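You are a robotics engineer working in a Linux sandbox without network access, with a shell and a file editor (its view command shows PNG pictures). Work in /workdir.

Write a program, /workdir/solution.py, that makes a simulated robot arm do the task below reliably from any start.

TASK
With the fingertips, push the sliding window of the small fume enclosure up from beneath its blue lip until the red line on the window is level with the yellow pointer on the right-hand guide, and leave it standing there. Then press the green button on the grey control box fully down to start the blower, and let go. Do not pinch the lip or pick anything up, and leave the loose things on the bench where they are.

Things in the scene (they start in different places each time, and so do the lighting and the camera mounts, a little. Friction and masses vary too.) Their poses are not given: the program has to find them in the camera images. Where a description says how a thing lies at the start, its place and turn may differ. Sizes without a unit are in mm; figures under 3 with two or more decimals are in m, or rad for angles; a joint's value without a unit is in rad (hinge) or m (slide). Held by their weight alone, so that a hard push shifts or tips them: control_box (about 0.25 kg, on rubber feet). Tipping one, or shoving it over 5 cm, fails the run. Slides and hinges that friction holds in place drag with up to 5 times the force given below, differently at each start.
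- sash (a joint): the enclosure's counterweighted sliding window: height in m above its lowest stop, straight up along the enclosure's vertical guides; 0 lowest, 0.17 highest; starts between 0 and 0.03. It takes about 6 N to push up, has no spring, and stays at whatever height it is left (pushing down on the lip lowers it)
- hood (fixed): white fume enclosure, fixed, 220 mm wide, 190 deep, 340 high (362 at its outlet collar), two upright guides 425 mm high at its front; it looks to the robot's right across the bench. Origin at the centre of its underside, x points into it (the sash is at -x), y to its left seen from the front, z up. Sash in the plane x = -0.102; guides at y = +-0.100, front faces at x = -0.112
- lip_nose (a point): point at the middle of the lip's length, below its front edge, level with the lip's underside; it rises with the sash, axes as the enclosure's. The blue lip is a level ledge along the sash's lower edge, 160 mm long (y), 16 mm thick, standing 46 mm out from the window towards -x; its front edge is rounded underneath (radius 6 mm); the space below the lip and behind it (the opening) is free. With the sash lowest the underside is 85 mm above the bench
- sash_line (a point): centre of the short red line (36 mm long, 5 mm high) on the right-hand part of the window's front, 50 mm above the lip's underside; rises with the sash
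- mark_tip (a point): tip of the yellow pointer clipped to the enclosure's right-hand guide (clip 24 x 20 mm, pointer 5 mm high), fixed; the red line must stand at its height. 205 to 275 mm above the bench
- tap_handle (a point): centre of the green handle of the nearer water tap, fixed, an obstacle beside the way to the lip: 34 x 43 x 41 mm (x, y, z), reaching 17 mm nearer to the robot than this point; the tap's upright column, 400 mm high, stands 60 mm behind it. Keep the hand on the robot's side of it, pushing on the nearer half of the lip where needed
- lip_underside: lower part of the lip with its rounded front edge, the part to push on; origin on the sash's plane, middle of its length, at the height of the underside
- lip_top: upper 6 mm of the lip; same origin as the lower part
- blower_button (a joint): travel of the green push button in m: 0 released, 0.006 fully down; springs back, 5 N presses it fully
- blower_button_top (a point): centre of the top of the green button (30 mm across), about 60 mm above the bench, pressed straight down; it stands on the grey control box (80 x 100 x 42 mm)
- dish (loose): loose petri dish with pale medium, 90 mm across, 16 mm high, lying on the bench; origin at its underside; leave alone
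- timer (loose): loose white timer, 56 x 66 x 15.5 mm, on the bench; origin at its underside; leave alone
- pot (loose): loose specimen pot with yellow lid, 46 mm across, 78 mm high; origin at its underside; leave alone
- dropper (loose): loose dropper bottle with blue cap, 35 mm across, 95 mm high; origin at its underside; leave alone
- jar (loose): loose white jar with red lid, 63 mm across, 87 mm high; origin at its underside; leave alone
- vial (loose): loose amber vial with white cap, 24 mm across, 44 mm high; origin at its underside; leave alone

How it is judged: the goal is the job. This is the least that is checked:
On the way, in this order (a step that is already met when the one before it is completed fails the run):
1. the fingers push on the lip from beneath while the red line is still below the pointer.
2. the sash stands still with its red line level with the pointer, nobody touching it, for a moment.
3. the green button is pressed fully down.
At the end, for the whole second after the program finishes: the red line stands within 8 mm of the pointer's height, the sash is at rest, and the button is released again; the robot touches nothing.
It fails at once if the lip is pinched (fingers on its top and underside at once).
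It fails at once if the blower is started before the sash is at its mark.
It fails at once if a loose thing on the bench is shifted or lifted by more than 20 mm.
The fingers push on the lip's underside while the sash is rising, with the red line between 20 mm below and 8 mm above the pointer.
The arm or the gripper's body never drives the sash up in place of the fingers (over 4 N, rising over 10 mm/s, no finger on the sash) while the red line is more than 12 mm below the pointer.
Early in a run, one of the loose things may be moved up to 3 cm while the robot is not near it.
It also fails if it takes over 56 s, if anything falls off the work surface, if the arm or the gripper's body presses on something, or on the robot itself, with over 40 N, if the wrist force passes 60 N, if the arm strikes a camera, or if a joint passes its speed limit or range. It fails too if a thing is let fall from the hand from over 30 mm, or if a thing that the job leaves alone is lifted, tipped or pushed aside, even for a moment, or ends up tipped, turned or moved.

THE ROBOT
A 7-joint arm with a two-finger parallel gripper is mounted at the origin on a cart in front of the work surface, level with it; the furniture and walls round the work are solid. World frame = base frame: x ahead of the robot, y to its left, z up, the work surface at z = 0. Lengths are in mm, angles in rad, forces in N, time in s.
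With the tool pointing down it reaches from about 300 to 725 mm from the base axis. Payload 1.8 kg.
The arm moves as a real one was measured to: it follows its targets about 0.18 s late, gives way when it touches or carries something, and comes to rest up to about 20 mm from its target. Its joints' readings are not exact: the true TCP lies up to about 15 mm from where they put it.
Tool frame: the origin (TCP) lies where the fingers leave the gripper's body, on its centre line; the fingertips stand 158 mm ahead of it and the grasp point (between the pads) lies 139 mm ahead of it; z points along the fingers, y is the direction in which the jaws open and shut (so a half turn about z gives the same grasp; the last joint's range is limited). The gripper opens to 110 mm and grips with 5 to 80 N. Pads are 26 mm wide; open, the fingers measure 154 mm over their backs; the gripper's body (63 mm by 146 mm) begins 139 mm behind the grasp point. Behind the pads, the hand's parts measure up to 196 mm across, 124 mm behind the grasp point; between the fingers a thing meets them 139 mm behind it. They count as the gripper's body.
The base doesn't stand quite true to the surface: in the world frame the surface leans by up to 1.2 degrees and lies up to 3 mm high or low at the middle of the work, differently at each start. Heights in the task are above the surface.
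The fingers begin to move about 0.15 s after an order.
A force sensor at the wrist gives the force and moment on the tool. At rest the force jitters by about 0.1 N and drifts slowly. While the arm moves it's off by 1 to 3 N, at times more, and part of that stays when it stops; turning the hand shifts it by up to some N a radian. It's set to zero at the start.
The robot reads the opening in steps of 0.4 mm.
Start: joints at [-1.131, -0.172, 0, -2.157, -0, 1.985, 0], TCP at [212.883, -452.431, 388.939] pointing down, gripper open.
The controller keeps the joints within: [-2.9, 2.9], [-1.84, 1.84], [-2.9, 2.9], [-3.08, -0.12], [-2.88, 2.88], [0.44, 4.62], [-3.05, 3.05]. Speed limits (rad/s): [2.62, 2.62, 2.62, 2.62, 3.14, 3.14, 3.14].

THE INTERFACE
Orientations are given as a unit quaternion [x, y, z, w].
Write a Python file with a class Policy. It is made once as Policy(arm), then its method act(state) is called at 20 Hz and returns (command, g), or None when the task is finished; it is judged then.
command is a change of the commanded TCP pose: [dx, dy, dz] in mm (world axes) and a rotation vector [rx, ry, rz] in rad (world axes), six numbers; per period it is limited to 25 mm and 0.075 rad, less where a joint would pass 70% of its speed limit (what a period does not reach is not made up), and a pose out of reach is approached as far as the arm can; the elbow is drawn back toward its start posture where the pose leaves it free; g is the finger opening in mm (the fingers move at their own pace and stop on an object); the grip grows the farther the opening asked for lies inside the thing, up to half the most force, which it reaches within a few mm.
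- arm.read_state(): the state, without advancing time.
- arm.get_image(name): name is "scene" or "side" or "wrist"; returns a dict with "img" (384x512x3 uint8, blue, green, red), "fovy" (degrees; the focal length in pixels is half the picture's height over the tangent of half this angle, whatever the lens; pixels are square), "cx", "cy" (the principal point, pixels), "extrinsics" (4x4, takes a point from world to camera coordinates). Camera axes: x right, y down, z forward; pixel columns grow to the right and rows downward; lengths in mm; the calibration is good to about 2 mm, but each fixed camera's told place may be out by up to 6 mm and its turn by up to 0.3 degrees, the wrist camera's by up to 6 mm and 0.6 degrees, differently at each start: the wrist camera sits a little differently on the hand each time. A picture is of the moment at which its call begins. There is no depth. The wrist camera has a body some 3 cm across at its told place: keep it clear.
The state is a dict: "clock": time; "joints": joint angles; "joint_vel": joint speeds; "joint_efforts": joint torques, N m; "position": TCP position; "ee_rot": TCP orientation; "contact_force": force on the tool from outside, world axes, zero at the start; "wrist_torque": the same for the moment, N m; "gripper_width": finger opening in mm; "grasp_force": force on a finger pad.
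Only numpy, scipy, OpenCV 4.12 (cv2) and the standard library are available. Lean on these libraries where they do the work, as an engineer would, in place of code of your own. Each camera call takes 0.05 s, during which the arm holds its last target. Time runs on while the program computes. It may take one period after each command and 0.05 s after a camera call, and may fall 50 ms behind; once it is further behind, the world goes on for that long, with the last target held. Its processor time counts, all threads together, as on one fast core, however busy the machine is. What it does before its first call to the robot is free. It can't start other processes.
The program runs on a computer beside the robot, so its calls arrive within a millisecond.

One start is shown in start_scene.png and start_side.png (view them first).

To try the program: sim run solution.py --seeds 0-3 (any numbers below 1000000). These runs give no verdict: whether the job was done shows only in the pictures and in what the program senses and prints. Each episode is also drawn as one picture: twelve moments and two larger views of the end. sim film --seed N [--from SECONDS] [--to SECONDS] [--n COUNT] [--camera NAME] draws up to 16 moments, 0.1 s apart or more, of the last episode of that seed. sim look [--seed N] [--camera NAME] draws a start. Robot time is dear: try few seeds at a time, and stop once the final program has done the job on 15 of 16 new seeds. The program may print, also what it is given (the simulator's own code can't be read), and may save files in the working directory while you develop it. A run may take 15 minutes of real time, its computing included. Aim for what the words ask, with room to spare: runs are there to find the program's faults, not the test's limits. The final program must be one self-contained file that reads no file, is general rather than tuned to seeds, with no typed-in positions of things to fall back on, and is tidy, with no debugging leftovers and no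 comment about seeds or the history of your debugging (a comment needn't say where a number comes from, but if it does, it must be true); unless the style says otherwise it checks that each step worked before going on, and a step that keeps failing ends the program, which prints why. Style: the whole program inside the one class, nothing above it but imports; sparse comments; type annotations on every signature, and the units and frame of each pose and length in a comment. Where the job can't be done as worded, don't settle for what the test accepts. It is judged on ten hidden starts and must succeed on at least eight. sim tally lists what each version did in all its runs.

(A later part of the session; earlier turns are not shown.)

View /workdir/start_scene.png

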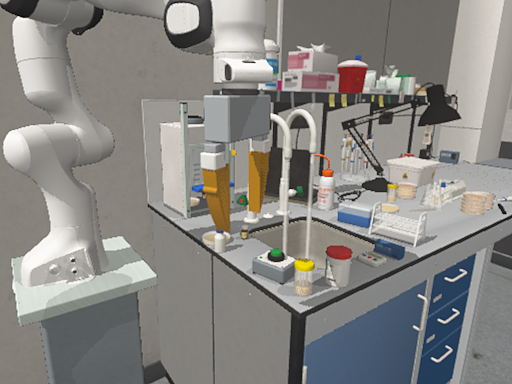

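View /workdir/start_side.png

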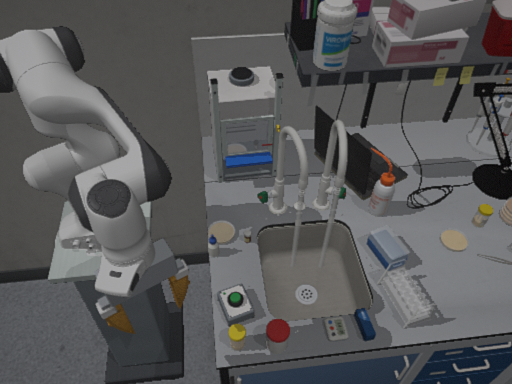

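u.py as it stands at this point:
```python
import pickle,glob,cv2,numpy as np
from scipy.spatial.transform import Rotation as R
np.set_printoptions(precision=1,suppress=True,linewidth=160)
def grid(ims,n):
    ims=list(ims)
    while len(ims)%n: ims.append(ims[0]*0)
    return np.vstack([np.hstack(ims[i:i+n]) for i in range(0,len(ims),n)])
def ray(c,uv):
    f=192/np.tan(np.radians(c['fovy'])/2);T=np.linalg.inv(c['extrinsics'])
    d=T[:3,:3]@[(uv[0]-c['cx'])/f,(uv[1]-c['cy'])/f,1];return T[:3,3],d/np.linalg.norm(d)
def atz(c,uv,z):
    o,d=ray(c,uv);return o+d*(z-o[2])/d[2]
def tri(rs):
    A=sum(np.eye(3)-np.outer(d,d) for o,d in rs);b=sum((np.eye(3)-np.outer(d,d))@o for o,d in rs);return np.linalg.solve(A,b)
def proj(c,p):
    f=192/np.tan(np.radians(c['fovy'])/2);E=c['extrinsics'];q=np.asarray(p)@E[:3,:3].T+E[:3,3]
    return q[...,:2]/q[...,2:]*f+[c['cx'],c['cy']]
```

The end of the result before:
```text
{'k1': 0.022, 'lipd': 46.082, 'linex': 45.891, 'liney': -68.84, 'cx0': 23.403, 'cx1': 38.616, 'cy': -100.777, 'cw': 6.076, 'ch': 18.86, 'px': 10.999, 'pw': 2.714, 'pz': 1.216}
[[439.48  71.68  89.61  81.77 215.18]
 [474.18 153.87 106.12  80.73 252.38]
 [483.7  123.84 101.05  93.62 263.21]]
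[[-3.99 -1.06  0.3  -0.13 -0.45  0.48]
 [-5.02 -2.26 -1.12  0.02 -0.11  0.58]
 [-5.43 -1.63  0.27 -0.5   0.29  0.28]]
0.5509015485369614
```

```bash
cd /workdir; cat > solution.py <<'E'
from collections import deque
from typing import Any, Generator, Optional

import cv2
import numpy as np
from scipy.optimize import least_squares
from scipy.spatial.transform import Rotation


class Policy:
    """Raises the fume enclosure's sash to its pointer, then presses the blower button.

    Lengths are in mm, angles in rad, forces in N and times in s. Frames:
      world: the robot's base frame, used wherever no other is named.
      tool:  origin at the TCP, z along the fingers, x towards the wrist camera.
      lip:   origin at the lip's nose, x into the enclosure, y to its left, z up.
    A hand pose is [x, y, z, heading, pitch]: the shut fingertips in the world, the fingers'
    bearing from world x and their slope below level, with the jaws level and the camera on top.
    """

    Command = tuple[np.ndarray, float]
    Steps = Generator[Command, None, Any]

    PERIOD = 0.05
    LAG_PERIODS = 4
    UP = np.array([0.0, 0.0, 1.0])

    # Hand, mm, tool frame.
    FINGER_LENGTH = 158.0
    FINGER_HALF_WIDTH = 13.0
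    # Shut, sloping hand seen from above: mm ahead of and to the left of the fingertips.
    HAND_OUTLINE = np.array([(5, 10), (-85, 50), (-112, 50), (-112, 75), (-400, 75), (-400, -75),
                             (-112, -75), (-112, -50), (-85, -50), (5, -10)], np.float32)

    # Enclosure, mm, lip frame.
    LIP_LENGTH, LIP_DEPTH, LIP_THICKNESS, LIP_RADIUS = 160.0, 46.0, 16.0, 6.0
    LINE_XY = (46.0, -68.0)
    POINTER_XY = (29.0, -100.0)  # middle of the clip and pointer together

    # Heights above the bench and sizes, mm.
    LIP_MEAN_HEIGHT = 108.0  # middle of the lip, halfway through its range of starts
    BUTTON_HEIGHT, BUTTON_DIAMETER = 60.0, 30.0
    HANDLE_RADIUS = 27.0
    TRAVEL_HEIGHT = 215.0

    # The hand starts steep, to keep its body above the loose things, and flattens as it rises.
    PITCHES = np.radians([33.0, 22.0])
    PITCH_HEIGHTS = (95.0, 165.0)  # of the lip's underside, mm, world
    LEAST_HEADING = np.radians(72.0)  # keeps the last joint inside its range
    BITE = 24.0  # mm of the fingertips that reach past the lip's nose
    STANDOFF = 58.0  # mm back along the fingers from there, where the whole lip is in view
    CLEARANCE = 13.0  # mm of height between fingers and lip on the way in and out
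    LEVEL_TOLERANCE = 3.0  # mm between line and pointer
    SASH_FORCE_LIMIT = 48.0
    BUTTON_FORCE = 11.0

    # OpenCV HSV ranges.
    COLOURS = {
        "blue": [((100, 130, 30), (122, 255, 255))],
        "green": [((55, 90, 30), (88, 255, 255))],
        "red": [((0, 100, 40), (8, 255, 255)), ((170, 100, 40), (180, 255, 255))],
        "yellow": [((21, 120, 45), (35, 255, 255))],
        "orange": [((12, 140, 35), (26, 255, 255))],
    }

    def __init__(self, arm: Any) -> None:
        self.arm = arm
        self.state = arm.read_state()
        tool_x = self.tool_rotation().apply([1, 0, 0])
        self.goal = np.r_[self.tip(), np.arctan2(tool_x[1], tool_x[0]), np.pi / 2]  # hand pose
        self.sent = self.goal.copy()  # hand pose last commanded
        self.trim = np.zeros(3)  # mm, world: added to the goal against sag and friction
        self.past_goals = deque([self.goal], maxlen=self.LAG_PERIODS)
        self.wrist_correction = np.eye(4)  # from the told to the true wrist camera frame
        self.nose = np.zeros(3)  # origin of the lip frame, mm, world
        self.yaw = 0.0  # of the lip frame about world z
        self.pointer_height = None  # mm, world
        self.push_y = 0.0  # where the fingers meet the lip, mm, lip frame
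        self.heading = 0.0  # of the hand at the lip
        self.steps = self.job()

    def act(self, state: dict) -> Optional[Command]:
        self.state = state
        try:
            return next(self.steps, None)
        except RuntimeError as reason:
            print(f"Stopped: {reason}.")
            return None

    # The job

    def job(self) -> Steps:
        overview = self.picture("side")
        self.locate_lip_roughly(overview)
        button = self.locate_button(overview)
        yield from self.survey(overview)
        yield from self.level_sash()
        yield from self.start_blower(button)
        print("Done: the sash is at its mark and the button has been pressed and released.")

    def survey(self, overview: dict) -> Steps:
        """Measures lip, pointer and tap handle with the wrist camera and plans the push."""
        handle = self.locate_handle_roughly(overview)
        sights = [self.ray(overview, self.project(overview, handle))]
        self.plan_push(handle)
        spot = self.from_lip([0, self.push_y, 0]) - 165 * self.ahead(self.heading)
        high = np.r_[spot[:2], self.TRAVEL_HEIGHT, self.heading, np.radians(26)]
        # The hand turns round well short of the taps before it tilts.
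        turned = np.r_[(0.3 * self.goal + 0.7 * high)[:3], self.heading, np.radians(65)]
        yield from self.move(turned)
        yield from self.move(high)
        yield from self.settle(5.0)
        self.calibrate_wrist_camera()
        yield from self.inspect_sash()
        sights += self.sight_handle(self.picture("wrist"), sights[0])
        sights += self.sight_handle(self.picture("scene"), sights[0])
        yield from self.move(high + np.r_[20 * self.ahead(self.heading) - 65 * self.UP, 0, 0])
        yield from self.settle(5.0)
        sights += self.sight_handle(self.picture("wrist"), sights[0])
        if len(sights) < 3:
            raise RuntimeError("the tap handle is seen in too few pictures to steer clear of it")
        if self.plan_push(self.triangulate(sights)) < 8:
            raise RuntimeError("the tap handle leaves no room to reach the lip")

    def level_sash(self) -> Steps:
        yield from self.move(self.lip_pose(1, self.STANDOFF))
        yield from self.settle(2.5)
        gap = yield from self.inspect_sash()
        for _ in range(3):
            direction = 1 if gap > 0 else -1
            yield from self.move(self.lip_pose(direction, self.STANDOFF))
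            reached = yield from self.move(self.lip_pose(direction, 0), speed=45, force_limit=8)
            if reached:
                yield from self.settle(2.5)
                yield from self.push_sash(direction)
            yield from self.move(self.lip_pose(direction, self.STANDOFF), speed=70)
            yield from self.move(self.lip_pose(1, self.STANDOFF))
            yield from self.settle(4.0)
            gap = yield from self.inspect_sash()
            if abs(gap) <= self.LEVEL_TOLERANCE:
                print(f"The red line stands {-gap:+.1f} mm from the pointer.")
                return
        raise RuntimeError(f"after three pushes the red line is {-gap:+.1f} mm from the pointer")

    def push_sash(self, direction: int) -> Steps:
        """Pushes up (1) or down (-1) until the line is seen at the pointer, then lets go."""
        rest_force = self.state["contact_force"]
        deadline = self.state["clock"] + 14
        speed = 0.0  # mm/s
        misses = 0
        while misses < 4 and self.state["clock"] < deadline:
            gap = self.read_gap(self.picture("wrist"))
            if gap is None:
                misses += 1
                yield self.command(self.goal, trim_axes=(0, 0, 0))
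                continue
            misses = 0
            free = self.lip_pose(direction, 0)
            slipped = direction * (self.tip()[2] - free[2]) > self.CLEARANCE + 18
            jammed = np.linalg.norm(self.state["contact_force"] - rest_force) > self.SASH_FORCE_LIMIT
            if direction * gap < 0.8 or slipped or jammed:
                break
            speed = min(speed + 8, np.clip(1.5 * direction * gap, 6, 45))
            goal = self.goal.copy()
            goal[2] += direction * speed * 2 * self.PERIOD  # the picture takes a period too
            goal[4] += np.clip(free[4] - goal[4], -0.02, 0.02)
            yield self.command(goal, trim_axes=(1, 1, 0))
        yield from self.move(self.lip_pose(direction, 0), speed=50, trim_axes=(1, 1, 0))
        yield from self.settle(4.0)

    def start_blower(self, button: np.ndarray) -> Steps:
        """Presses the button whose top is roughly at `button` (mm, world)."""
        ahead = self.ahead(self.heading)
        away = self.goal + np.r_[-70 * ahead, 0, 0]
        away[2] = max(away[2], 180)
        yield from self.move(away)
        yield from self.move(np.r_[(button - 40 * ahead)[:2], 170, self.heading, np.pi / 2])
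        for _ in range(3):
            # Short of the button, so that the fingers don't hide it.
            yield from self.move(np.r_[button - 35 * ahead + 55 * self.UP, self.goal[3:]])
            yield from self.settle(3.0)
            button = self.locate_button(self.picture("wrist"))
            above = np.r_[button + 25 * self.UP, self.goal[3:]]
            yield from self.move(above)
            yield from self.settle(1.5)
            pressed = yield from self.press(button)
            yield from self.move(above + np.r_[45 * self.UP, 0, 0], trim_axes=(0, 0, 0))
            yield from self.settle(5.0)
            if pressed:
                return
        raise RuntimeError("after three presses the button has not been felt to reach its stop")

    def press(self, button: np.ndarray) -> Steps:
        """Presses down at `button` (mm, world); returns whether a firm stop was met there."""
        rest_force = self.state["contact_force"][2]
        firm_periods = 0
        while firm_periods < 8:
            force = self.state["contact_force"][2] - rest_force
            if self.tip()[2] < button[2] - 28 or self.goal[2] < button[2] - 55:
                return False
            goal = self.goal.copy()
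            if force > self.BUTTON_FORCE:
                firm_periods += 1
            else:
                goal[2] -= (20 if force < 3 else 10) * self.PERIOD
            yield self.command(goal, trim_axes=(1, 1, 0) if force < 3 else (0, 0, 0))
        return self.tip()[2] < button[2] + 15

    # Planning

    def plan_push(self, handle: np.ndarray) -> float:
        """Picks the most central, square push that clears `handle` (mm, world); returns the room, mm."""
        for share in np.linspace(0, 1, 11):
            self.push_y = 10 + 45 * share
            self.heading = max(self.yaw + share * (self.LEAST_HEADING - self.yaw), self.LEAST_HEADING)
            x, y, _ = Rotation.from_euler("z", -self.heading).apply(handle - self.lip_pose(1, 0)[:3])
            room = -cv2.pointPolygonTest(self.HAND_OUTLINE, (x, y), True) - self.HANDLE_RADIUS
            if y < 0 and room > 28:
                break
        return room

    def lip_pose(self, direction: int, standoff: float) -> np.ndarray:
        """Hand pose just clear of the lip to push it up (1) or down (-1), drawn back `standoff` mm."""
        pitch = np.interp(self.nose[2], self.PITCH_HEIGHTS, self.PITCHES)
        if direction > 0:
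            on_lip = [self.LIP_RADIUS / 2, self.push_y, -self.CLEARANCE]
            on_finger = [self.FINGER_HALF_WIDTH, 0, standoff - self.BITE]  # tool axes, from the tips
        else:
            on_lip = [self.LIP_DEPTH / 3, self.push_y, self.LIP_THICKNESS + self.CLEARANCE]
            on_finger = [-self.FINGER_HALF_WIDTH, 0, standoff]
        tip = self.from_lip(on_lip) - self.orientation(self.heading, pitch).apply(on_finger)
        return np.r_[tip, self.heading, pitch]

    # Motion

    def move(self, target: np.ndarray, speed: float = 170, force_limit: float = np.inf,
             trim_axes: tuple = (1, 1, 1)) -> Steps:
        """Eases to hand pose `target` at a mean `speed` (mm/s); returns False if it meets something."""
        start, rest_force = self.goal, self.state["contact_force"]
        way = target - start
        distance = np.linalg.norm(way[:3])
        duration = max(distance / speed, np.sqrt(distance / 130), np.linalg.norm(way[3:]) / 0.85)
        for t in np.linspace(0, 1, int(duration / self.PERIOD) + 2)[1:]:
            if np.linalg.norm(self.state["contact_force"] - rest_force) > force_limit:
                return False
            yield self.command(start + way * t * t * (3 - 2 * t), trim_axes)
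        return True

    def settle(self, tolerance: float) -> Steps:
        """Waits for the fingertips to come within `tolerance` (mm) of the goal, or near enough."""
        for period in range(30):
            error = np.linalg.norm(self.goal[:3] - self.tip())
            if period > self.LAG_PERIODS and error < tolerance:
                return
            yield self.command(self.goal)
        if error > tolerance + 6:
            raise RuntimeError(f"the hand stays {error:.0f} mm from its goal")

    def command(self, goal: np.ndarray, trim_axes: tuple = (1, 1, 1)) -> Command:
        """One period's command for hand pose `goal`, trimming out errors on the chosen world axes."""
        error = np.clip(self.past_goals[0][:3] - self.tip(), -6, 6)
        self.trim = np.clip(self.trim + 0.1 * error * trim_axes, -35, 35)
        self.goal = goal
        self.past_goals.append(goal)
        before, after = self.sent, goal + np.r_[self.trim, 0, 0]
        self.sent = after
        old, new = self.orientation(*before[3:]), self.orientation(*after[3:])
        fingers = [0, 0, self.FINGER_LENGTH]
        shift = (after[:3] - new.apply(fingers)) - (before[:3] - old.apply(fingers))
        return np.r_[shift, (new * old.inv()).as_rotvec()], 0.0

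    # Vision

    def locate_lip_roughly(self, view: dict) -> None:
        """Takes the blue patch most like the lip, seen from a camera in front of the enclosure."""
        best_misfit = 40.0  # mm
        for outline in self.outlines(view, "blue"):
            centre, size, degrees = self.footprint(view, outline, self.LIP_MEAN_HEIGHT)
            misfit = abs(max(size) - self.LIP_LENGTH) + abs(min(size) - self.LIP_DEPTH - self.LIP_THICKNESS)
            if misfit < best_misfit and np.hypot(*centre) < 725:
                best_misfit = misfit
                facing = self.ahead(np.radians(degrees + (90 if size[0] > size[1] else 0)))
                facing *= np.sign(facing @ self.ray(view, outline[0])[1])
                self.yaw = np.arctan2(facing[1], facing[0])
                self.nose = (np.r_[centre, self.LIP_MEAN_HEIGHT - self.LIP_THICKNESS / 2]
                             - facing * self.LIP_DEPTH / 2)
        if not self.nose.any():
            raise RuntimeError("the blue lip is not to be seen")

    def locate_handle_roughly(self, view: dict) -> np.ndarray:
        """The green patch nearest the lip, taken to be at the lip's height (mm, world)."""
        places = [self.on_plane(view, self.centroid(outline), self.nose, self.UP)
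                  for outline in self.outlines(view, "green")]
        if not places:
            raise RuntimeError("the tap handle is not to be seen")
        return min(places, key=lambda place: np.linalg.norm(place - self.nose))

    def sight_handle(self, view: dict, known: tuple) -> list[tuple]:
        """The ray to the largest green patch that lies on the `known` ray, if there is one."""
        for outline in self.outlines(view, "green"):
            origin, direction = self.ray(view, self.centroid(outline))
            across = np.cross(direction, known[1])
            if abs((origin - known[0]) @ across) < 25 * np.linalg.norm(across):
                return [(origin, direction)]
        return []

    def locate_button(self, view: dict) -> np.ndarray:
        """Centre of the button's top (mm, world): the green patch nearest to it in size and shape."""
        best_misfit, button = 9.0, None  # mm
        for outline in self.outlines(view, "green"):
            centre, size, _ = self.footprint(view, outline, self.BUTTON_HEIGHT)
            misfit = np.abs(np.array(size) - self.BUTTON_DIAMETER).max()
            if misfit < best_misfit and np.hypot(*centre) < 725:
                best_misfit, button = misfit, np.r_[centre, self.BUTTON_HEIGHT]
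        if button is None:
            raise RuntimeError("the green button is not to be seen")
        return button

    def calibrate_wrist_camera(self) -> None:
        """Turns the wrist camera's told frame so that the shut fingertips lie where they are seen."""
        view = self.picture("wrist")
        fingers = self.outlines(view, "orange", whole=False)
        if not fingers:
            raise RuntimeError("the wrist camera does not see the fingers")
        top = fingers[0][:, 1].min()
        apex = np.array([fingers[0][fingers[0][:, 1] <= top + 2, 0].mean(), top])
        edge = self.tip() + self.tool_rotation().apply([self.FINGER_HALF_WIDTH, 0, 0])
        origin, seen = self.ray(view, apex)
        to_camera = view["extrinsics"][:3, :3]
        turn, _ = Rotation.align_vectors(to_camera @ seen, to_camera @ (edge - origin))
        if turn.magnitude() > 0.08:
            raise RuntimeError("the wrist camera does not see the fingertips where they should be")
        self.wrist_correction[:3, :3] = turn.as_matrix()

    def inspect_sash(self) -> Steps:
        """Measures the lip's pose; returns the pointer's height above the line, mm."""
        for _ in range(3):
            view = self.picture("wrist")
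            gap = self.read_gap(view) if self.fit_lip(view) else None
            yield self.command(self.goal)
            if gap is not None:
                return gap
        raise RuntimeError("the wrist camera cannot make out the lip, the line and the pointer")

    def fit_lip(self, view: dict) -> bool:
        """Fits the lip frame so that the lip's silhouette has the blue patch's extent all round."""
        arc = np.linspace(0, np.pi / 2, 5)
        profile = [(self.LIP_DEPTH, 0), (self.LIP_DEPTH, self.LIP_THICKNESS), (0, self.LIP_THICKNESS),
                   *(self.LIP_RADIUS * (1 - np.c_[np.cos(arc), np.sin(arc)]))]
        corners = np.array([(x, side * self.LIP_LENGTH / 2, z) for x, z in profile for side in (-1, 1)])
        angles = np.linspace(0, 2 * np.pi, 48, endpoint=False)
        directions = np.array([np.cos(angles), np.sin(angles)])

        def misfit(pose: np.ndarray, extent: np.ndarray) -> np.ndarray:  # pose: nose and yaw, world
            points = Rotation.from_euler("z", pose[3]).apply(corners) + pose[:3]
            return (self.project(view, points) @ directions).max(axis=0) - extent

        for outline in self.outlines(view, "blue")[:2]:
            extent = (outline @ directions).max(axis=0) + 0.3  # pixels; outlines run inside the edge
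            fit = least_squares(misfit, np.r_[self.nose, self.yaw], x_scale=[1, 1, 1, 0.01],
                                max_nfev=25, args=(extent,))
            if np.sqrt(np.mean(fit.fun ** 2)) < 2 and np.linalg.norm(fit.x[:3] - self.nose) < 60:
                self.nose, self.yaw = fit.x[:3], fit.x[3]
                return True
        return False

    def read_gap(self, view: dict) -> Optional[float]:
        """The pointer's height above the line, mm; the lip frame follows the line."""
        line = self.mark_height(view, "red", self.LINE_XY, (26, 46))
        self.pointer_height = self.mark_height(view, "yellow", self.POINTER_XY, (5, 36)) or self.pointer_height
        if line is None or self.pointer_height is None:
            return None
        self.nose[2] = line - 50
        return self.pointer_height - line

    def mark_height(self, view: dict, colour: str, place: tuple, widths: tuple) -> Optional[float]:
        """World height (mm) of the patch at `place` (x, y, mm, lip frame) within `widths` (mm)."""
        point, normal = self.from_lip([*place, 0]), self.ahead(self.yaw)
        left = np.cross(self.UP, normal)
        for outline in self.outlines(view, colour):
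            centre = self.on_plane(view, self.centroid(outline), point, normal)
            width = np.ptp(self.on_plane(view, outline, point, normal) @ left)
            if abs((centre - point) @ left) < 14 and widths[0] < width < widths[1] and centre[2] > point[2]:
                return centre[2]
        return None

    def picture(self, camera: str) -> dict:
        view = dict(self.arm.get_image(camera))
        view["hsv"] = cv2.cvtColor(view["img"], cv2.COLOR_BGR2HSV)
        view["focal"] = view["img"].shape[0] / 2 / np.tan(np.radians(view["fovy"]) / 2)
        if camera == "wrist":
            view["extrinsics"] = self.wrist_correction @ view["extrinsics"]
        return view

    def outlines(self, view: dict, colour: str, whole: bool = True) -> list[np.ndarray]:
        """Pixel outlines of a colour's patches, largest first; `whole` drops those the border cuts."""
        mask = np.bitwise_or.reduce([cv2.inRange(view["hsv"], *span) for span in self.COLOURS[colour]])
        contours, _ = cv2.findContours(mask, cv2.RETR_EXTERNAL, cv2.CHAIN_APPROX_NONE)
        found = [contour[:, 0] for contour in contours if cv2.contourArea(contour) >= 25]
        if whole:
            last = np.array(mask.shape[::-1]) - 1
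            found = [outline for outline in found if outline.min() > 0 and (outline < last).all()]
        return sorted(found, key=cv2.contourArea, reverse=True)

    # Geometry

    def footprint(self, view: dict, outline: np.ndarray, height: float) -> tuple:
        """Rectangle round an outline laid at `height`: centre, size (mm, world) and turn (degrees)."""
        points = self.on_plane(view, outline, height * self.UP, self.UP)
        return cv2.minAreaRect(points[:, :2].astype(np.float32))

    def on_plane(self, view: dict, pixels: np.ndarray, point: np.ndarray, normal: np.ndarray) -> np.ndarray:
        """Where the pixels' rays meet the plane through `point` (mm, world)."""
        origin, directions = self.ray(view, pixels)
        return origin + directions * ((point - origin) @ normal / (directions @ normal))[..., None]

    @staticmethod
    def ray(view: dict, pixels: np.ndarray) -> tuple[np.ndarray, np.ndarray]:
        """The camera's place (mm, world) and the pixels' unit directions."""
        to_world = np.linalg.inv(view["extrinsics"])
        slopes = (pixels - [view["cx"], view["cy"]]) / view["focal"]
        directions = slopes @ to_world[:3, :2].T + to_world[:3, 2]
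        return to_world[:3, 3], directions / np.linalg.norm(directions, axis=-1, keepdims=True)

    @staticmethod
    def project(view: dict, points: np.ndarray) -> np.ndarray:
        """Pixels of `points` (mm, world)."""
        local = points @ view["extrinsics"][:3, :3].T + view["extrinsics"][:3, 3]
        return view["focal"] * local[..., :2] / local[..., 2:] + [view["cx"], view["cy"]]

    @staticmethod
    def triangulate(rays: list[tuple]) -> np.ndarray:
        """The point nearest to all rays (mm, world)."""
        across = [np.eye(3) - np.outer(direction, direction) for _, direction in rays]
        return np.linalg.solve(sum(across), sum(a @ origin for a, (origin, _) in zip(across, rays)))

    @staticmethod
    def centroid(outline: np.ndarray) -> np.ndarray:
        moments = cv2.moments(outline)
        return np.array([moments["m10"], moments["m01"]]) / moments["m00"]

    @staticmethod
    def ahead(heading: float) -> np.ndarray:
        return np.array([np.cos(heading), np.sin(heading), 0.0])

    @staticmethod
    def orientation(heading: float, pitch: float) -> Rotation:
        """From the tool frame to the world."""
        return Rotation.from_euler("ZYZ", [heading, np.pi / 2 + pitch, np.pi])

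    def from_lip(self, point: list) -> np.ndarray:
        """Takes a point (mm) from the lip frame to the world."""
        return self.nose + Rotation.from_euler("z", self.yaw).apply(point)

    def tool_rotation(self) -> Rotation:
        return Rotation.from_quat(self.state["ee_rot"])

    def tip(self) -> np.ndarray:
        """The fingertips by the joints' readings (mm, world)."""
        return self.state["position"] + self.tool_rotation().apply([0, 0, self.FINGER_LENGTH])
E
cat > dbg_tail.py <<'E'

import pickle
np.set_printoptions(precision=1,suppress=True,linewidth=200)
Base=Policy
class Policy(Base):
    def __init__(s,arm):
        s.pics=[];s.tr=[];s.ph='';super().__init__(arm)
    def picture(s,c):
        v=super().picture(c)
        if s.ph!='push' or len(s.tr)%10==0: s.pics.append({**{k:x for k,x in v.items() if k!='hsv'},'cam':c,'t':s.state['clock'],'nose':s.nose.copy(),'yaw':s.yaw,'ph':s.ph})
        return v
    def plan_push(s,h):
        r=super().plan_push(h);print('plan handle',h,'push_y',s.push_y,'head %.0f room %.0f'%(np.degrees(s.heading),r),'nose',s.nose);return r
    def inspect_sash(s):
        g=yield from super().inspect_sash();print('%.1f inspect'%s.state['clock'],s.nose,'yaw %.1f ptr %.1f gap %.1f'%(np.degrees(s.yaw),s.pointer_height,g));return g
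    def push_sash(s,d):
        s.ph='push';yield from super().push_sash(d);s.ph=''
    def press(s,b):
        s.ph='press';s.picture('wrist');f=s.state['contact_force'];r=yield from super().press(b);print('press',r,b,s.tip(),s.state['contact_force']-f);s.picture('wrist');s.picture('scene');s.ph='';return r
    def act(s,st):
        r=super().act(st)
        s.tr.append((s.ph,st['clock'],s.tip(),s.goal,s.trim,st['contact_force'],s.nose.copy(),s.pointer_height,st['joints'],st['ee_rot'],s.yaw))
        if r is None:
            s.ph='end'
            for c in('wrist','scene','side'): s.picture(c)
            q=np.array([t[8] for t in s.tr]);name='d/r%d_%d.pkl'%tuple(np.abs(s.pics[0]['extrinsics'][:2,3]))
            print(name,'q7min %.2f q4min %.2f'%(q[:,6].min(),q[:,3].min()),'cal',np.degrees(Rotation.from_matrix(s.wrist_correction[:3,:3]).as_rotvec()))
            pickle.dump((s.pics,s.tr),open(name,'wb'))
        return r
E
cat solution.py dbg_tail.py > dbg.py; sim run dbg.py --seeds 2,4 2>&1 | tail -50
```

```text
seed 2: ran (32.6 s)
  peaks (forces smoothed over 0.04 s; joint_speed as a share of its limit): {'wrist_N': 16.57, 'joint_speed': 0.38}
  printed:
    plan handle [536.6  16.5 100. ] push_y 10.0 head 81 room 35 nose [441.6  79.9 100. ]
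    5.8 inspect [434.1  75.6  88.5] yaw 81.4 ptr 214.9 gap 76.4
    plan handle [529.8  17.7  88.9] push_y 10.0 head 81 room 38 nose [434.1  75.6  88.5]
    9.1 inspect [437.6  73.1  89.9] yaw 81.8 ptr 214.9 gap 75.0
    19.4 inspect [436.4  73.6 166.4] yaw 81.4 ptr 216.1 gap -0.2
    The red line stands +0.2 mm from the pointer.
    press True [ 402.7 -327.7   60. ] [ 402.8 -328.1   55.7] [-2.3  2.1 11.9]
    Done: the sash is at its mark and the button has been pressed and released.
    d/r527_154.pkl q7min -2.65 q4min -2.53 cal [-1.   0.3 -0. ]
seed 4: ran (32.65 s)
  peaks (forces smoothed over 0.04 s; joint_speed as a share of its limit): {'wrist_N': 14.63, 'joint_speed': 0.36}
  printed:
    plan handle [531.6  11.1 100. ] push_y 46.0 head 74 room 30 nose [478.1 136.1 100. ]
    5.0 inspect [479.2 120.7  99.8] yaw 80.8 ptr 253.5 gap 103.7
    plan handle [526.7  11.4  95. ] push_y 55.0 head 72 room 34 nose [479.2 120.7  99.8]
    8.1 inspect [481.6 121.4 106.2] yaw 81.6 ptr 253.5 gap 97.3
    19.2 inspect [482.7 123.2 209.9] yaw 81.1 ptr 257.4 gap -2.6
    The red line stands +2.6 mm from the pointer.
    press True [ 412.  -325.1   60. ] [ 413.7 -325.8   65.4] [-2.9  2.7 11.9]
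    Done: the sash is at its mark and the button has been pressed and released.
    d/r531_121.pkl q7min -2.67 q4min -2.78 cal [ 0.6 -0.1  0. ]
seed 2 drawn, picture: /workdir/pics/film_11_2.png
seed 4 drawn, picture: /workdir/pics/film_11_4.png
2 run
```

View /workdir/pics/film_11_4.png

```bash
cd /workdir; cat > t.py <<'E'
from u import *
import sys
ims=[]
for f in sys.argv[1:]:
    P,T=pickle.load(open(f,'rb'));f0=None;print(f)
    for i,t in enumerate(T):
        if t[0] and (f0 is None): f0=t[5]
        if not t[0]: f0=None
        if t[0] and i%4==0:
            Rm=R.from_quat(t[9]).as_matrix();rel=R.from_euler('z',-t[10]).apply(t[2]-t[6])
            print(t[0],'%.1f'%t[1],'tip',t[2],'err',t[2]-t[3][:3],'trim',t[4],'F',t[5]-f0,*(('rel',rel,'pitch %.1f/%.1f line %.1f ptr %.1f'%(np.degrees(-np.arcsin(Rm[2,2])),np.degrees(t[3][4]),t[6][2]+50,t[7])) if t[0]=='push' else ()))
    W=[p for p in P if p['cam']=='wrist'][3:]
    for p in W: ims.append(cv2.putText(p['img'].copy(),'%.1f %s'%(p['t'],p['ph']),(5,20),0,.7,(0,0,255),2))
cv2.imwrite('a.png',cv2.resize(grid(ims,6),None,fx=.66,fy=.66,interpolation=cv2.INTER_AREA))
E
python3 t.py d/r527_154.pkl d/r531_121.pkl
```

View /workdir/a.png

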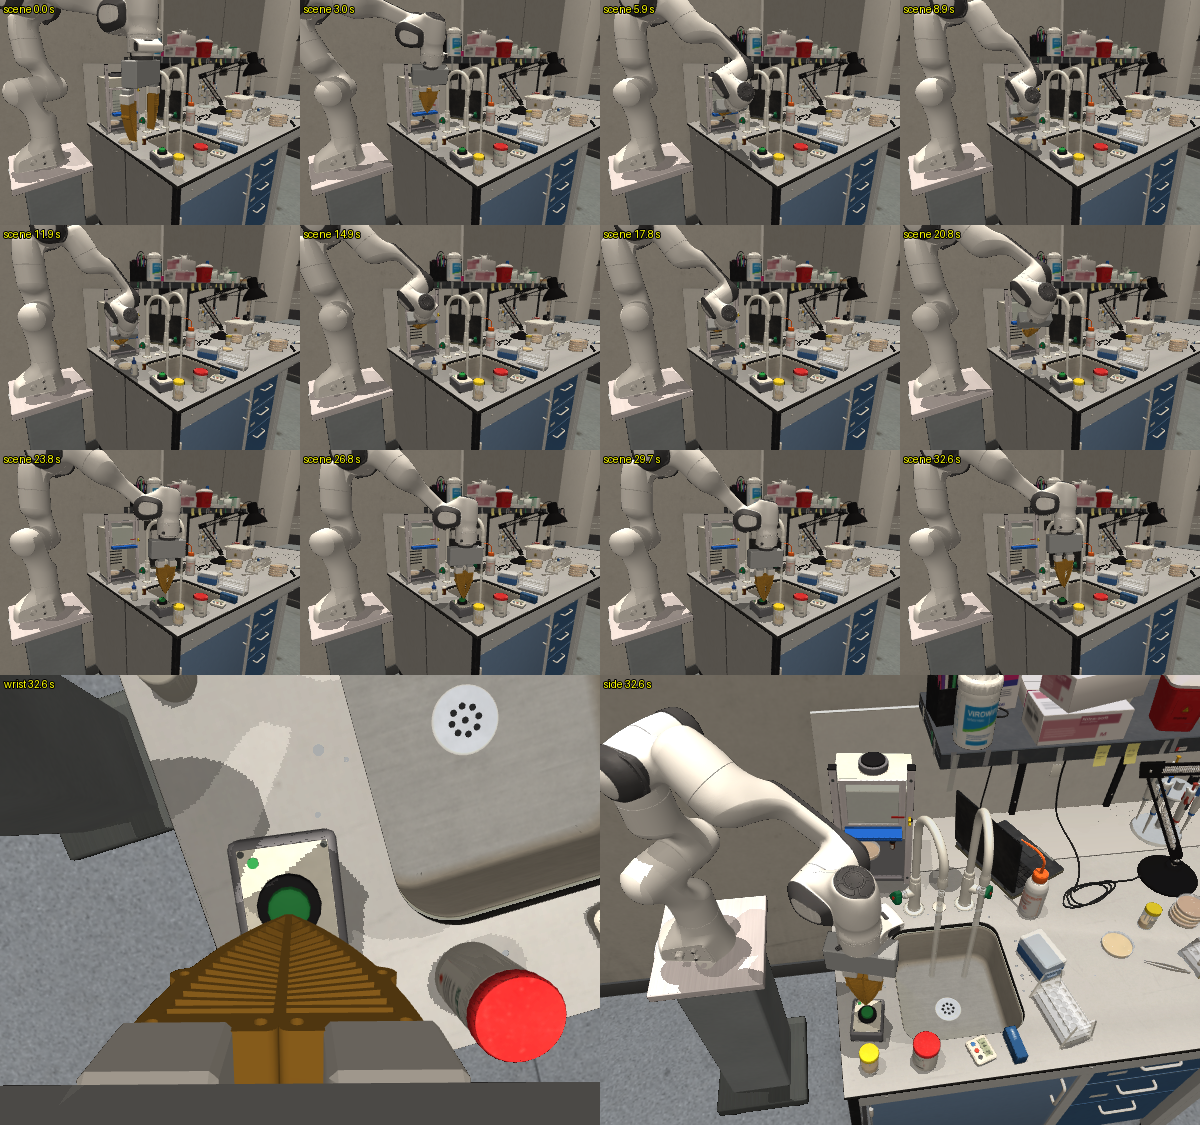

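```text
d/r527_154.pkl
push 11.1 tip [429.1  92.2  51.5] err [-0.9  1.8 -9.4] trim [ 3.8  0.8 -5.2] F [ 0.1 -0.  -0. ] rel [ 17.7  11.1 -38.9] pitch 32.4/33.0 line 140.3 ptr 214.9
push 11.5 tip [430.6  91.2  53.4] err [  0.6   0.7 -25. ] trim [ 3.9  0.2 -5.2] F [-0.3 -0.1 -0.5] rel [ 16.9   9.4 -37. ] pitch 32.6/33.0 line 140.4 ptr 214.9
push 11.9 tip [438.4  87.8  68.5] err [  8.4  -2.7 -27.9] trim [ 2.   1.  -5.2] F [-0.3 -0.1  0.4] rel [ 14.6   1.2 -22.1] pitch 33.0/33.0 line 140.6 ptr 214.9
push 12.3 tip [436.4  83.2  72.4] err [  6.4  -7.2 -42. ] trim [-0.4  3.1 -5.2] F [  1.5  -1.5 -11.2] rel [  9.8   2.6 -18.7] pitch 33.8/33.0 line 141.1 ptr 214.9
push 12.7 tip [435.1  80.1  80.3] err [  5.1 -10.3 -52.1] trim [-2.5  5.5 -5.2] F [  2.  -2. -14.] rel [  6.6   3.4 -15.8] pitch 35.0/32.8 line 146.1 ptr 214.9
push 13.1 tip [435.2  79.7  92.8] err [  5.1 -10.7 -57.6] trim [-4.5  7.9 -5.2] F [  2.8  -1.3 -14.5] rel [  6.1   3.3 -15.6] pitch 35.7/30.9 line 158.4 ptr 214.9
push 13.5 tip [434.2  79.8 109.5] err [  4.2 -10.6 -58.9] trim [-6.4 10.3 -5.2] F [  5.4  -1.6 -14.5] rel [  6.1   4.2 -15.4] pitch 34.1/28.3 line 175.0 ptr 217.4
push 13.9 tip [432.2  79.4 124.3] err [  2.2 -11.1 -61.9] trim [-7.5 12.7 -5.2] F [  6.6  -2.2 -14.1] rel [  5.4   6.2 -14.7] pitch 32.3/26.1 line 189.0 ptr 217.4
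push 14.3 tip [432.2  80.  139.7] err [  2.1 -10.4 -57.7] trim [-8.4 15.1 -5.2] F [  6.5  -3.  -14.4] rel [  6.    6.3 -14.7] pitch 30.4/23.7 line 204.4 ptr 217.5
push 14.7 tip [432.   80.7 148.6] err [  2.   -9.8 -53.1] trim [-9.2 17.5 -5.2] F [  6.5  -4.5 -14.2] rel [  6.7   6.6 -14.6] pitch 28.6/22.3 line 213.2 ptr 217.6
push 15.1 tip [432.   81.  152.4] err [  1.9  -9.4 -50.8] trim [-10.   19.9  -5.2] F [  5.6  -4.8 -14.2] rel [  7.    6.6 -14.7] pitch 27.8/22.0 line 217.1 ptr 217.6
push 15.3 tip [432.   81.2 152.7] err [  1.9  -9.6 -45.2] trim [-10.8  22.3  -5.2] F [  5.4  -6.1 -14.1] rel [  7.1   6.6 -14.4] pitch 27.7/22.0 line 217.1 ptr 217.6
push 15.6 tip [432.   81.3 152.7] err [  1.8 -10.1 -34.6] trim [-11.5  24.7  -5.2] F [  5.2  -7.6 -13.3] rel [  7.3   6.7 -14.4] pitch 27.7/22.0 line 217.1 ptr 217.6
push 15.8 tip [431.9  81.9 152. ] err [  1.6 -10.4 -21.7] trim [-12.3  27.1  -5.2] F [ 2.5 -9.1 -7.2] rel [  7.8   6.9 -15. ] pitch 27.4/22.0 line 217.1 ptr 217.6
push 15.9 tip [427.9  88.7 148.6] err [ -2.6  -4.5 -10.7] trim [-12.   29.2  -5.2] F [ 2.  -7.5 -4.1] rel [ 14.   11.8 -18.5] pitch 26.5/22.0 line 217.1 ptr 217.6
push 16.1 tip [421.9 103.3 142.2] err [-8.7  9.4 -3.9] trim [-9.8 27.8 -5.2] F [-0.6 -2.9 -2.4] rel [ 27.6  19.8 -24.9] pitch 25.1/22.0 line 217.1 ptr 217.6
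push 16.4 tip [418.4 115.4 136.4] err [-12.3  20.8  -0.3] trim [-7.4 25.4 -5.2] F [0.6 0.  0.4] rel [ 39.   25.  -30.7] pitch 23.8/22.0 line 217.1 ptr 217.6
push 16.6 tip [415.9 118.6 129.6] err [-14.8  23.9  -3.4] trim [-5.  23.  -5.2] F [-0.3 -0.7 -0.3] rel [ 42.   27.9 -37.5] pitch 23.1/22.0 line 217.1 ptr 217.6
push 16.8 tip [417.2 118.4 125.6] err [-13.5  23.6  -7.4] trim [-2.6 20.6 -2.8] F [-0.7 -0.5 -0.1] rel [ 41.9  26.6 -41.5] pitch 22.9/22.0 line 217.1 ptr 217.6
push 16.9 tip [421.5 116.3 126. ] err [-9.2 21.6 -7.1] trim [-0.2 18.2 -0.4] F [-0.  -0.4  0.1] rel [ 40.5  22.  -41.1] pitch 22.9/22.0 line 217.1 ptr 217.6
push 17.1 tip [425.6 114.1 127.7] err [-5.1 19.3 -5.4] trim [ 2.1 15.8  1.9] F [-0.7 -0.  -0.3] rel [ 38.8  17.7 -39.4] pitch 23.1/22.0 line 217.1 ptr 217.6
push 17.4 tip [429.1 111.2 129.1] err [-1.6 16.4 -3.9] trim [ 3.2 13.4  3.7] F [-0.4  0.6 -0.1] rel [ 36.4  13.8 -38. ] pitch 23.2/22.0 line 217.1 ptr 217.6
push 17.6 tip [431.7 108.6 130.9] err [ 1.  13.9 -2.1] trim [ 3.2 11.   4.9] F [-0.1 -0.  -0.1] rel [ 34.3  10.9 -36.2] pitch 23.2/22.0 line 217.1 ptr 217.6
push 17.8 tip [433.1 106.5 132.6] err [ 2.4 11.7 -0.5] trim [2.4 8.6 5.3] F [-0.4 -0.3 -0.6] rel [ 32.3   9.1 -34.5] pitch 23.0/22.0 line 217.1 ptr 217.6
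push 17.9 tip [433.8 104.4 133.6] err [3.1 9.6 0.5] trim [1.2 6.2 5.2] F [-0.4 -0.2 -0.2] rel [ 30.4   8.2 -33.5] pitch 22.9/22.0 line 217.1 ptr 217.6
press 25.9 tip [ 402.  -327.    82.6] err [-0.7  0.7 -1.4] trim [ 0.7 -6.1  4.4] F [0. 0. 0.]
press 26.1 tip [ 402.1 -327.3   82.8] err [-0.6  0.4  2.8] trim [ 1.  -6.3  4.4] F [ 0.2 -0.   0.1]
press 26.3 tip [ 402.2 -327.6   82.8] err [-0.5  0.1  6.8] trim [ 1.2 -6.4  4.4] F [-0.1 -0.  -0.2]
press 26.5 tip [ 402.8 -328.2   82.6] err [ 0.1 -0.6 10.6] trim [ 1.3 -6.2  4.4] F [-0.1  0.1  0. ]
press 26.7 tip [ 403.5 -328.8   79.5] err [ 0.7 -1.1 11.5] trim [ 1.1 -5.9  4.4] F [-0.2 -0.  -0.2]
press 26.9 tip [ 403.6 -328.9   74.9] err [ 0.9 -1.2 10.9] trim [ 0.7 -5.4  4.4] F [-0.  -0.1 -0.1]
press 27.1 tip [ 403.2 -328.6   70.6] err [ 0.5 -0.9 10.6] trim [ 0.5 -4.9  4.4] F [-0.   0.3 -0.3]
press 27.3 tip [ 402.8 -328.3   66.7] err [ 0.1 -0.6 10.7] trim [ 0.4 -4.7  4.4] F [-0.   0.1 -0. ]
press 27.5 tip [ 402.5 -328.1   62.9] err [-0.2 -0.4 10.9] trim [ 0.4 -4.5  4.4] F [ 0.1 -0.   0.2]
press 27.7 tip [ 402.6 -328.1   60.9] err [-0.1 -0.4 12.9] trim [ 0.5 -4.3  4.4] F [-0.3  0.6  2.3]
press 27.9 tip [ 402.6 -328.    59.2] err [-0.1 -0.4 14.7] trim [ 0.5 -4.2  4.4] F [-0.6  0.6  3.5]
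press 28.1 tip [ 402.7 -328.    57. ] err [-0.1 -0.3 14.5] trim [ 0.5 -4.2  4.4] F [-0.7  0.9  4.4]
press 28.3 tip [ 402.7 -328.    56.2] err [-0.  -0.3 15.7] trim [ 0.5 -4.2  4.4] F [-1.1  1.   6. ]
press 28.5 tip [ 402.7 -328.    56.1] err [-0.  -0.4 17.6] trim [ 0.5 -4.2  4.4] F [-1.3  1.3  6.9]
press 28.7 tip [ 402.8 -328.    55.9] err [ 0.  -0.4 19.4] trim [ 0.5 -4.2  4.4] F [-1.5  1.3  8.4]
press 28.9 tip [ 402.8 -328.    55.8] err [ 0.  -0.4 21.3] trim [ 0.5 -4.2  4.4] F [-1.9  1.7  9.7]
press 29.1 tip [ 402.8 -328.    55.7] err [ 0.  -0.4 22.7] trim [ 0.5 -4.2  4.4] F [-2.   1.9 11.1]
press 29.3 tip [ 402.8 -328.1   55.7] err [ 0.  -0.4 22.7] trim [ 0.5 -4.2  4.4] F [-2.3  2.  11.8]
d/r531_121.pkl
push 10.2 tip [431.7 146.1  69.7] err [-0.2  0.6 -4.7] trim [ 8.2 -0.3 -4.2] F [0.6 0.2 0.2] rel [ 17.1  52.9 -38.7] pitch 30.8/30.9 line 158.4 ptr 253.5
push 10.7 tip [434.1 145.4  70.6] err [  2.3  -0.1 -20. ] trim [ 7.8 -0.4 -4.2] F [ 0.3 -0.2  0.1] rel [ 16.8  50.4 -37.7] pitch 30.8/30.9 line 158.4 ptr 253.5
push 11.1 tip [441.6 142.7  81.6] err [  9.8  -2.8 -27. ] trim [ 5.7  0.2 -4.2] F [0.4 0.6 0.6] rel [ 15.2  42.6 -26.5] pitch 30.9/30.9 line 158.1 ptr 253.5
push 11.4 tip [441.1 138.4  89.6] err [  9.3  -7.1 -37. ] trim [ 3.3  2.3 -4.2] F [ 2.5 -1.2 -8.6] rel [ 10.9  42.5 -18.7] pitch 31.8/30.9 line 158.3 ptr 253.5
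push 11.8 tip [437.5 132.8  95.6] err [  5.7 -12.7 -49. ] trim [ 1.   4.7 -4.2] F [ 0.8 -2.8 -9.4] rel [  4.8  45.2 -14.4] pitch 33.1/30.6 line 160.0 ptr 253.5
push 12.2 tip [436.7 131.1 109.6] err [  4.8 -14.4 -53. ] trim [-1.   7.1 -4.2] F [  2.2  -2.6 -11.4] rel [  3.   45.8 -12.4] pitch 33.7/28.8 line 172.0 ptr 253.5
push 12.7 tip [436.9 131.6 124. ] err [  5.1 -13.9 -56.6] trim [-3.   9.5 -4.2] F [  3.   -3.2 -11.1] rel [  3.6  45.7 -12.4] pitch 32.4/26.5 line 186.4 ptr 253.5
push 13.1 tip [437.1 132.5 141.4] err [  5.3 -13.  -57.3] trim [-5.  11.9 -4.2] F [  3.   -3.7 -10.9] rel [  4.5  45.6 -12.4] pitch 30.1/23.8 line 203.7 ptr 253.5
push 13.4 tip [437.3 133.5 158.4] err [  5.4 -12.  -58.2] trim [-7.2 14.3 -4.2] F [  4.6  -4.  -11.2] rel [  5.5  45.6 -12.3] pitch 27.6/22.0 line 220.8 ptr 253.5
push 13.8 tip [437.6 134.1 173.9] err [  5.8 -11.5 -59.4] trim [-9.5 16.7 -4.2] F [  3.5  -5.7 -11.6] rel [  6.1  45.3 -12.3] pitch 26.5/22.0 line 236.3 ptr 260.6
push 14.2 tip [437.9 134.1 190.8] err [  6.1 -11.4 -50.6] trim [-11.9  19.1  -4.2] F [  4.2  -6.5 -11.6] rel [  6.2  45.  -12.4] pitch 26.7/22.0 line 253.1 ptr 260.7
push 14.7 tip [438.  134.2 199. ] err [  6.1 -11.3 -42.7] trim [-14.3  21.5  -4.2] F [  5.4  -7.2 -11. ] rel [  6.3  45.  -11.1] pitch 26.5/22.0 line 260.1 ptr 260.8
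push 14.8 tip [437.5 134.5 200.4] err [  5.5 -11.4 -34. ] trim [-16.6  23.9  -4.2] F [ 4.1 -8.3 -9.6] rel [ 6.5 45.5 -9.7] pitch 26.4/22.0 line 260.1 ptr 260.8
push 15.1 tip [434.8 135.8 199.7] err [  2.6 -10.8 -22.3] trim [-18.2  26.3  -4.2] F [ 3.7 -9.7 -5.9] rel [  7.4  48.4 -10.3] pitch 26.2/22.0 line 260.1 ptr 260.8
push 15.2 tip [427.2 143.2 195.7] err [ -5.2  -4.2 -11.9] trim [-17.5  28.4  -4.2] F [ 2.7 -7.6 -4.4] rel [ 13.6  57.  -14.4] pitch 25.9/22.0 line 260.1 ptr 260.8
push 15.4 tip [418.  158.4 190.2] err [-14.6  10.3  -3.1] trim [-15.1  26.9  -4.2] F [ 0.2 -1.8 -0.9] rel [ 27.3  68.2 -19.9] pitch 25.1/22.0 line 260.1 ptr 260.8
push 15.7 tip [415.  169.7 185.1] err [-17.8  21.1   3. ] trim [-12.7  24.5  -4.2] F [0.7 0.4 0.4] rel [ 38.1  72.8 -25. ] pitch 24.1/22.0 line 260.1 ptr 260.8
push 15.8 tip [413.5 171.  174.6] err [-19.5  22.1  -1.7] trim [-10.3  22.1  -4.2] F [ 0.2 -0.4  0.3] rel [ 39.1  74.6 -35.5] pitch 23.7/22.0 line 260.1 ptr 260.8
push 16.1 tip [414.6 168.4 166.3] err [-18.4  19.4  -9.7] trim [-7.9 19.7 -2.4] F [-0.2 -0.5 -0.6] rel [ 36.7  73.1 -43.7] pitch 23.7/22.0 line 260.1 ptr 260.8
push 16.2 tip [418.8 166.2 165.8] err [-14.2  17.2 -10.2] trim [-5.5 17.3  0. ] F [-0.2 -0.4 -0.3] rel [ 35.1  68.6 -44.3] pitch 23.6/22.0 line 260.1 ptr 260.8
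push 16.4 tip [423.1 164.4 169.2] err [-9.9 15.4 -6.8] trim [-3.1 14.9  2.4] F [0.6 0.1 0.3] rel [ 34.   64.1 -40.8] pitch 23.4/22.0 line 260.1 ptr 260.8
push 16.6 tip [426.6 162.6 172.3] err [-6.4 13.7 -3.7] trim [-0.7 12.5  4.4] F [ 0.9 -0.2 -0.2] rel [ 32.7  60.4 -37.7] pitch 23.3/22.0 line 260.1 ptr 260.8
push 16.9 tip [429.8 160.9 174.9] err [-3.1 11.9 -1.1] trim [ 1.  10.1  5.2] F [0.3 0.  0.3] rel [ 31.5  56.9 -35.2] pitch 23.1/22.0 line 260.1 ptr 260.8
push 17.1 tip [432.7 159.2 176.3] err [-0.3 10.2  0.3] trim [1.5 7.7 5.2] F [0.6 0.1 0.3] rel [ 30.2  53.9 -33.8] pitch 23.0/22.0 line 260.1 ptr 260.8
push 17.2 tip [434.1 157.5 176.5] err [1.1 8.6 0.5] trim [1.2 5.3 5. ] F [ 0.6 -0.5  0.2] rel [ 28.8  52.2 -33.6] pitch 22.9/22.0 line 260.1 ptr 260.8
press 26.4 tip [ 412.6 -324.6   84.5] err [0.6 0.5 3.5] trim [ 5.2 -7.7  0.2] F [-0.3 -0.1 -0.1]
press 26.6 tip [ 412.4 -324.4   82.2] err [0.4 0.6 5.2] trim [ 5.  -8.   0.2] F [-0.   0.1  0.3]
press 26.8 tip [ 412.9 -324.9   78.3] err [0.9 0.2 5.3] trim [ 4.7 -8.1  0.2] F [0.1 0.1 0.2]
press 27.0 tip [ 413.4 -325.4   74.2] err [ 1.4 -0.3  5.2] trim [ 4.2 -8.1  0.2] F [-0.   0.3  0.2]
press 27.2 tip [ 413.6 -325.6   71.2] err [ 1.6 -0.5  6.2] trim [ 3.6 -7.9  0.2] F [-0.3  0.8  2.2]
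press 27.4 tip [ 413.6 -325.7   70.2] err [ 1.6 -0.6  8.7] trim [ 3.2 -7.7  0.2] F [-0.7  1.   2.9]
press 27.6 tip [ 413.6 -325.7   68.3] err [ 1.6 -0.6  8.8] trim [ 3.2 -7.7  0.2] F [-1.2  1.1  3.9]
press 27.8 tip [ 413.6 -325.7   67.1] err [ 1.6 -0.6  9.6] trim [ 3.2 -7.7  0.2] F [-1.2  1.4  4.4]
press 28.0 tip [ 413.6 -325.7   66.2] err [ 1.6 -0.7 10.7] trim [ 3.2 -7.7  0.2] F [-1.5  1.4  5. ]
press 28.2 tip [ 413.6 -325.8   65.8] err [ 1.6 -0.7 12.3] trim [ 3.2 -7.7  0.2] F [-1.9  1.7  6.6]
press 28.4 tip [ 413.6 -325.8   65.7] err [ 1.6 -0.7 14.2] trim [ 3.2 -7.7  0.2] F [-1.9  1.8  7.9]
press 28.6 tip [ 413.7 -325.8   65.6] err [ 1.6 -0.7 16.1] trim [ 3.2 -7.7  0.2] F [-2.2  2.2  9.3]
press 28.8 tip [ 413.7 -325.8   65.5] err [ 1.6 -0.7 18. ] trim [ 3.2 -7.7  0.2] F [-2.5  2.5 10.4]
press 29.0 tip [ 413.7 -325.8   65.4] err [ 1.7 -0.7 18.4] trim [ 3.2 -7.7  0.2] F [-2.8  2.8 11.8]
press 29.2 tip [ 413.7 -325.8   65.4] err [ 1.7 -0.7 18.4] trim [ 3.2 -7.7  0.2] F [-2.9  2.9 11.9]
```

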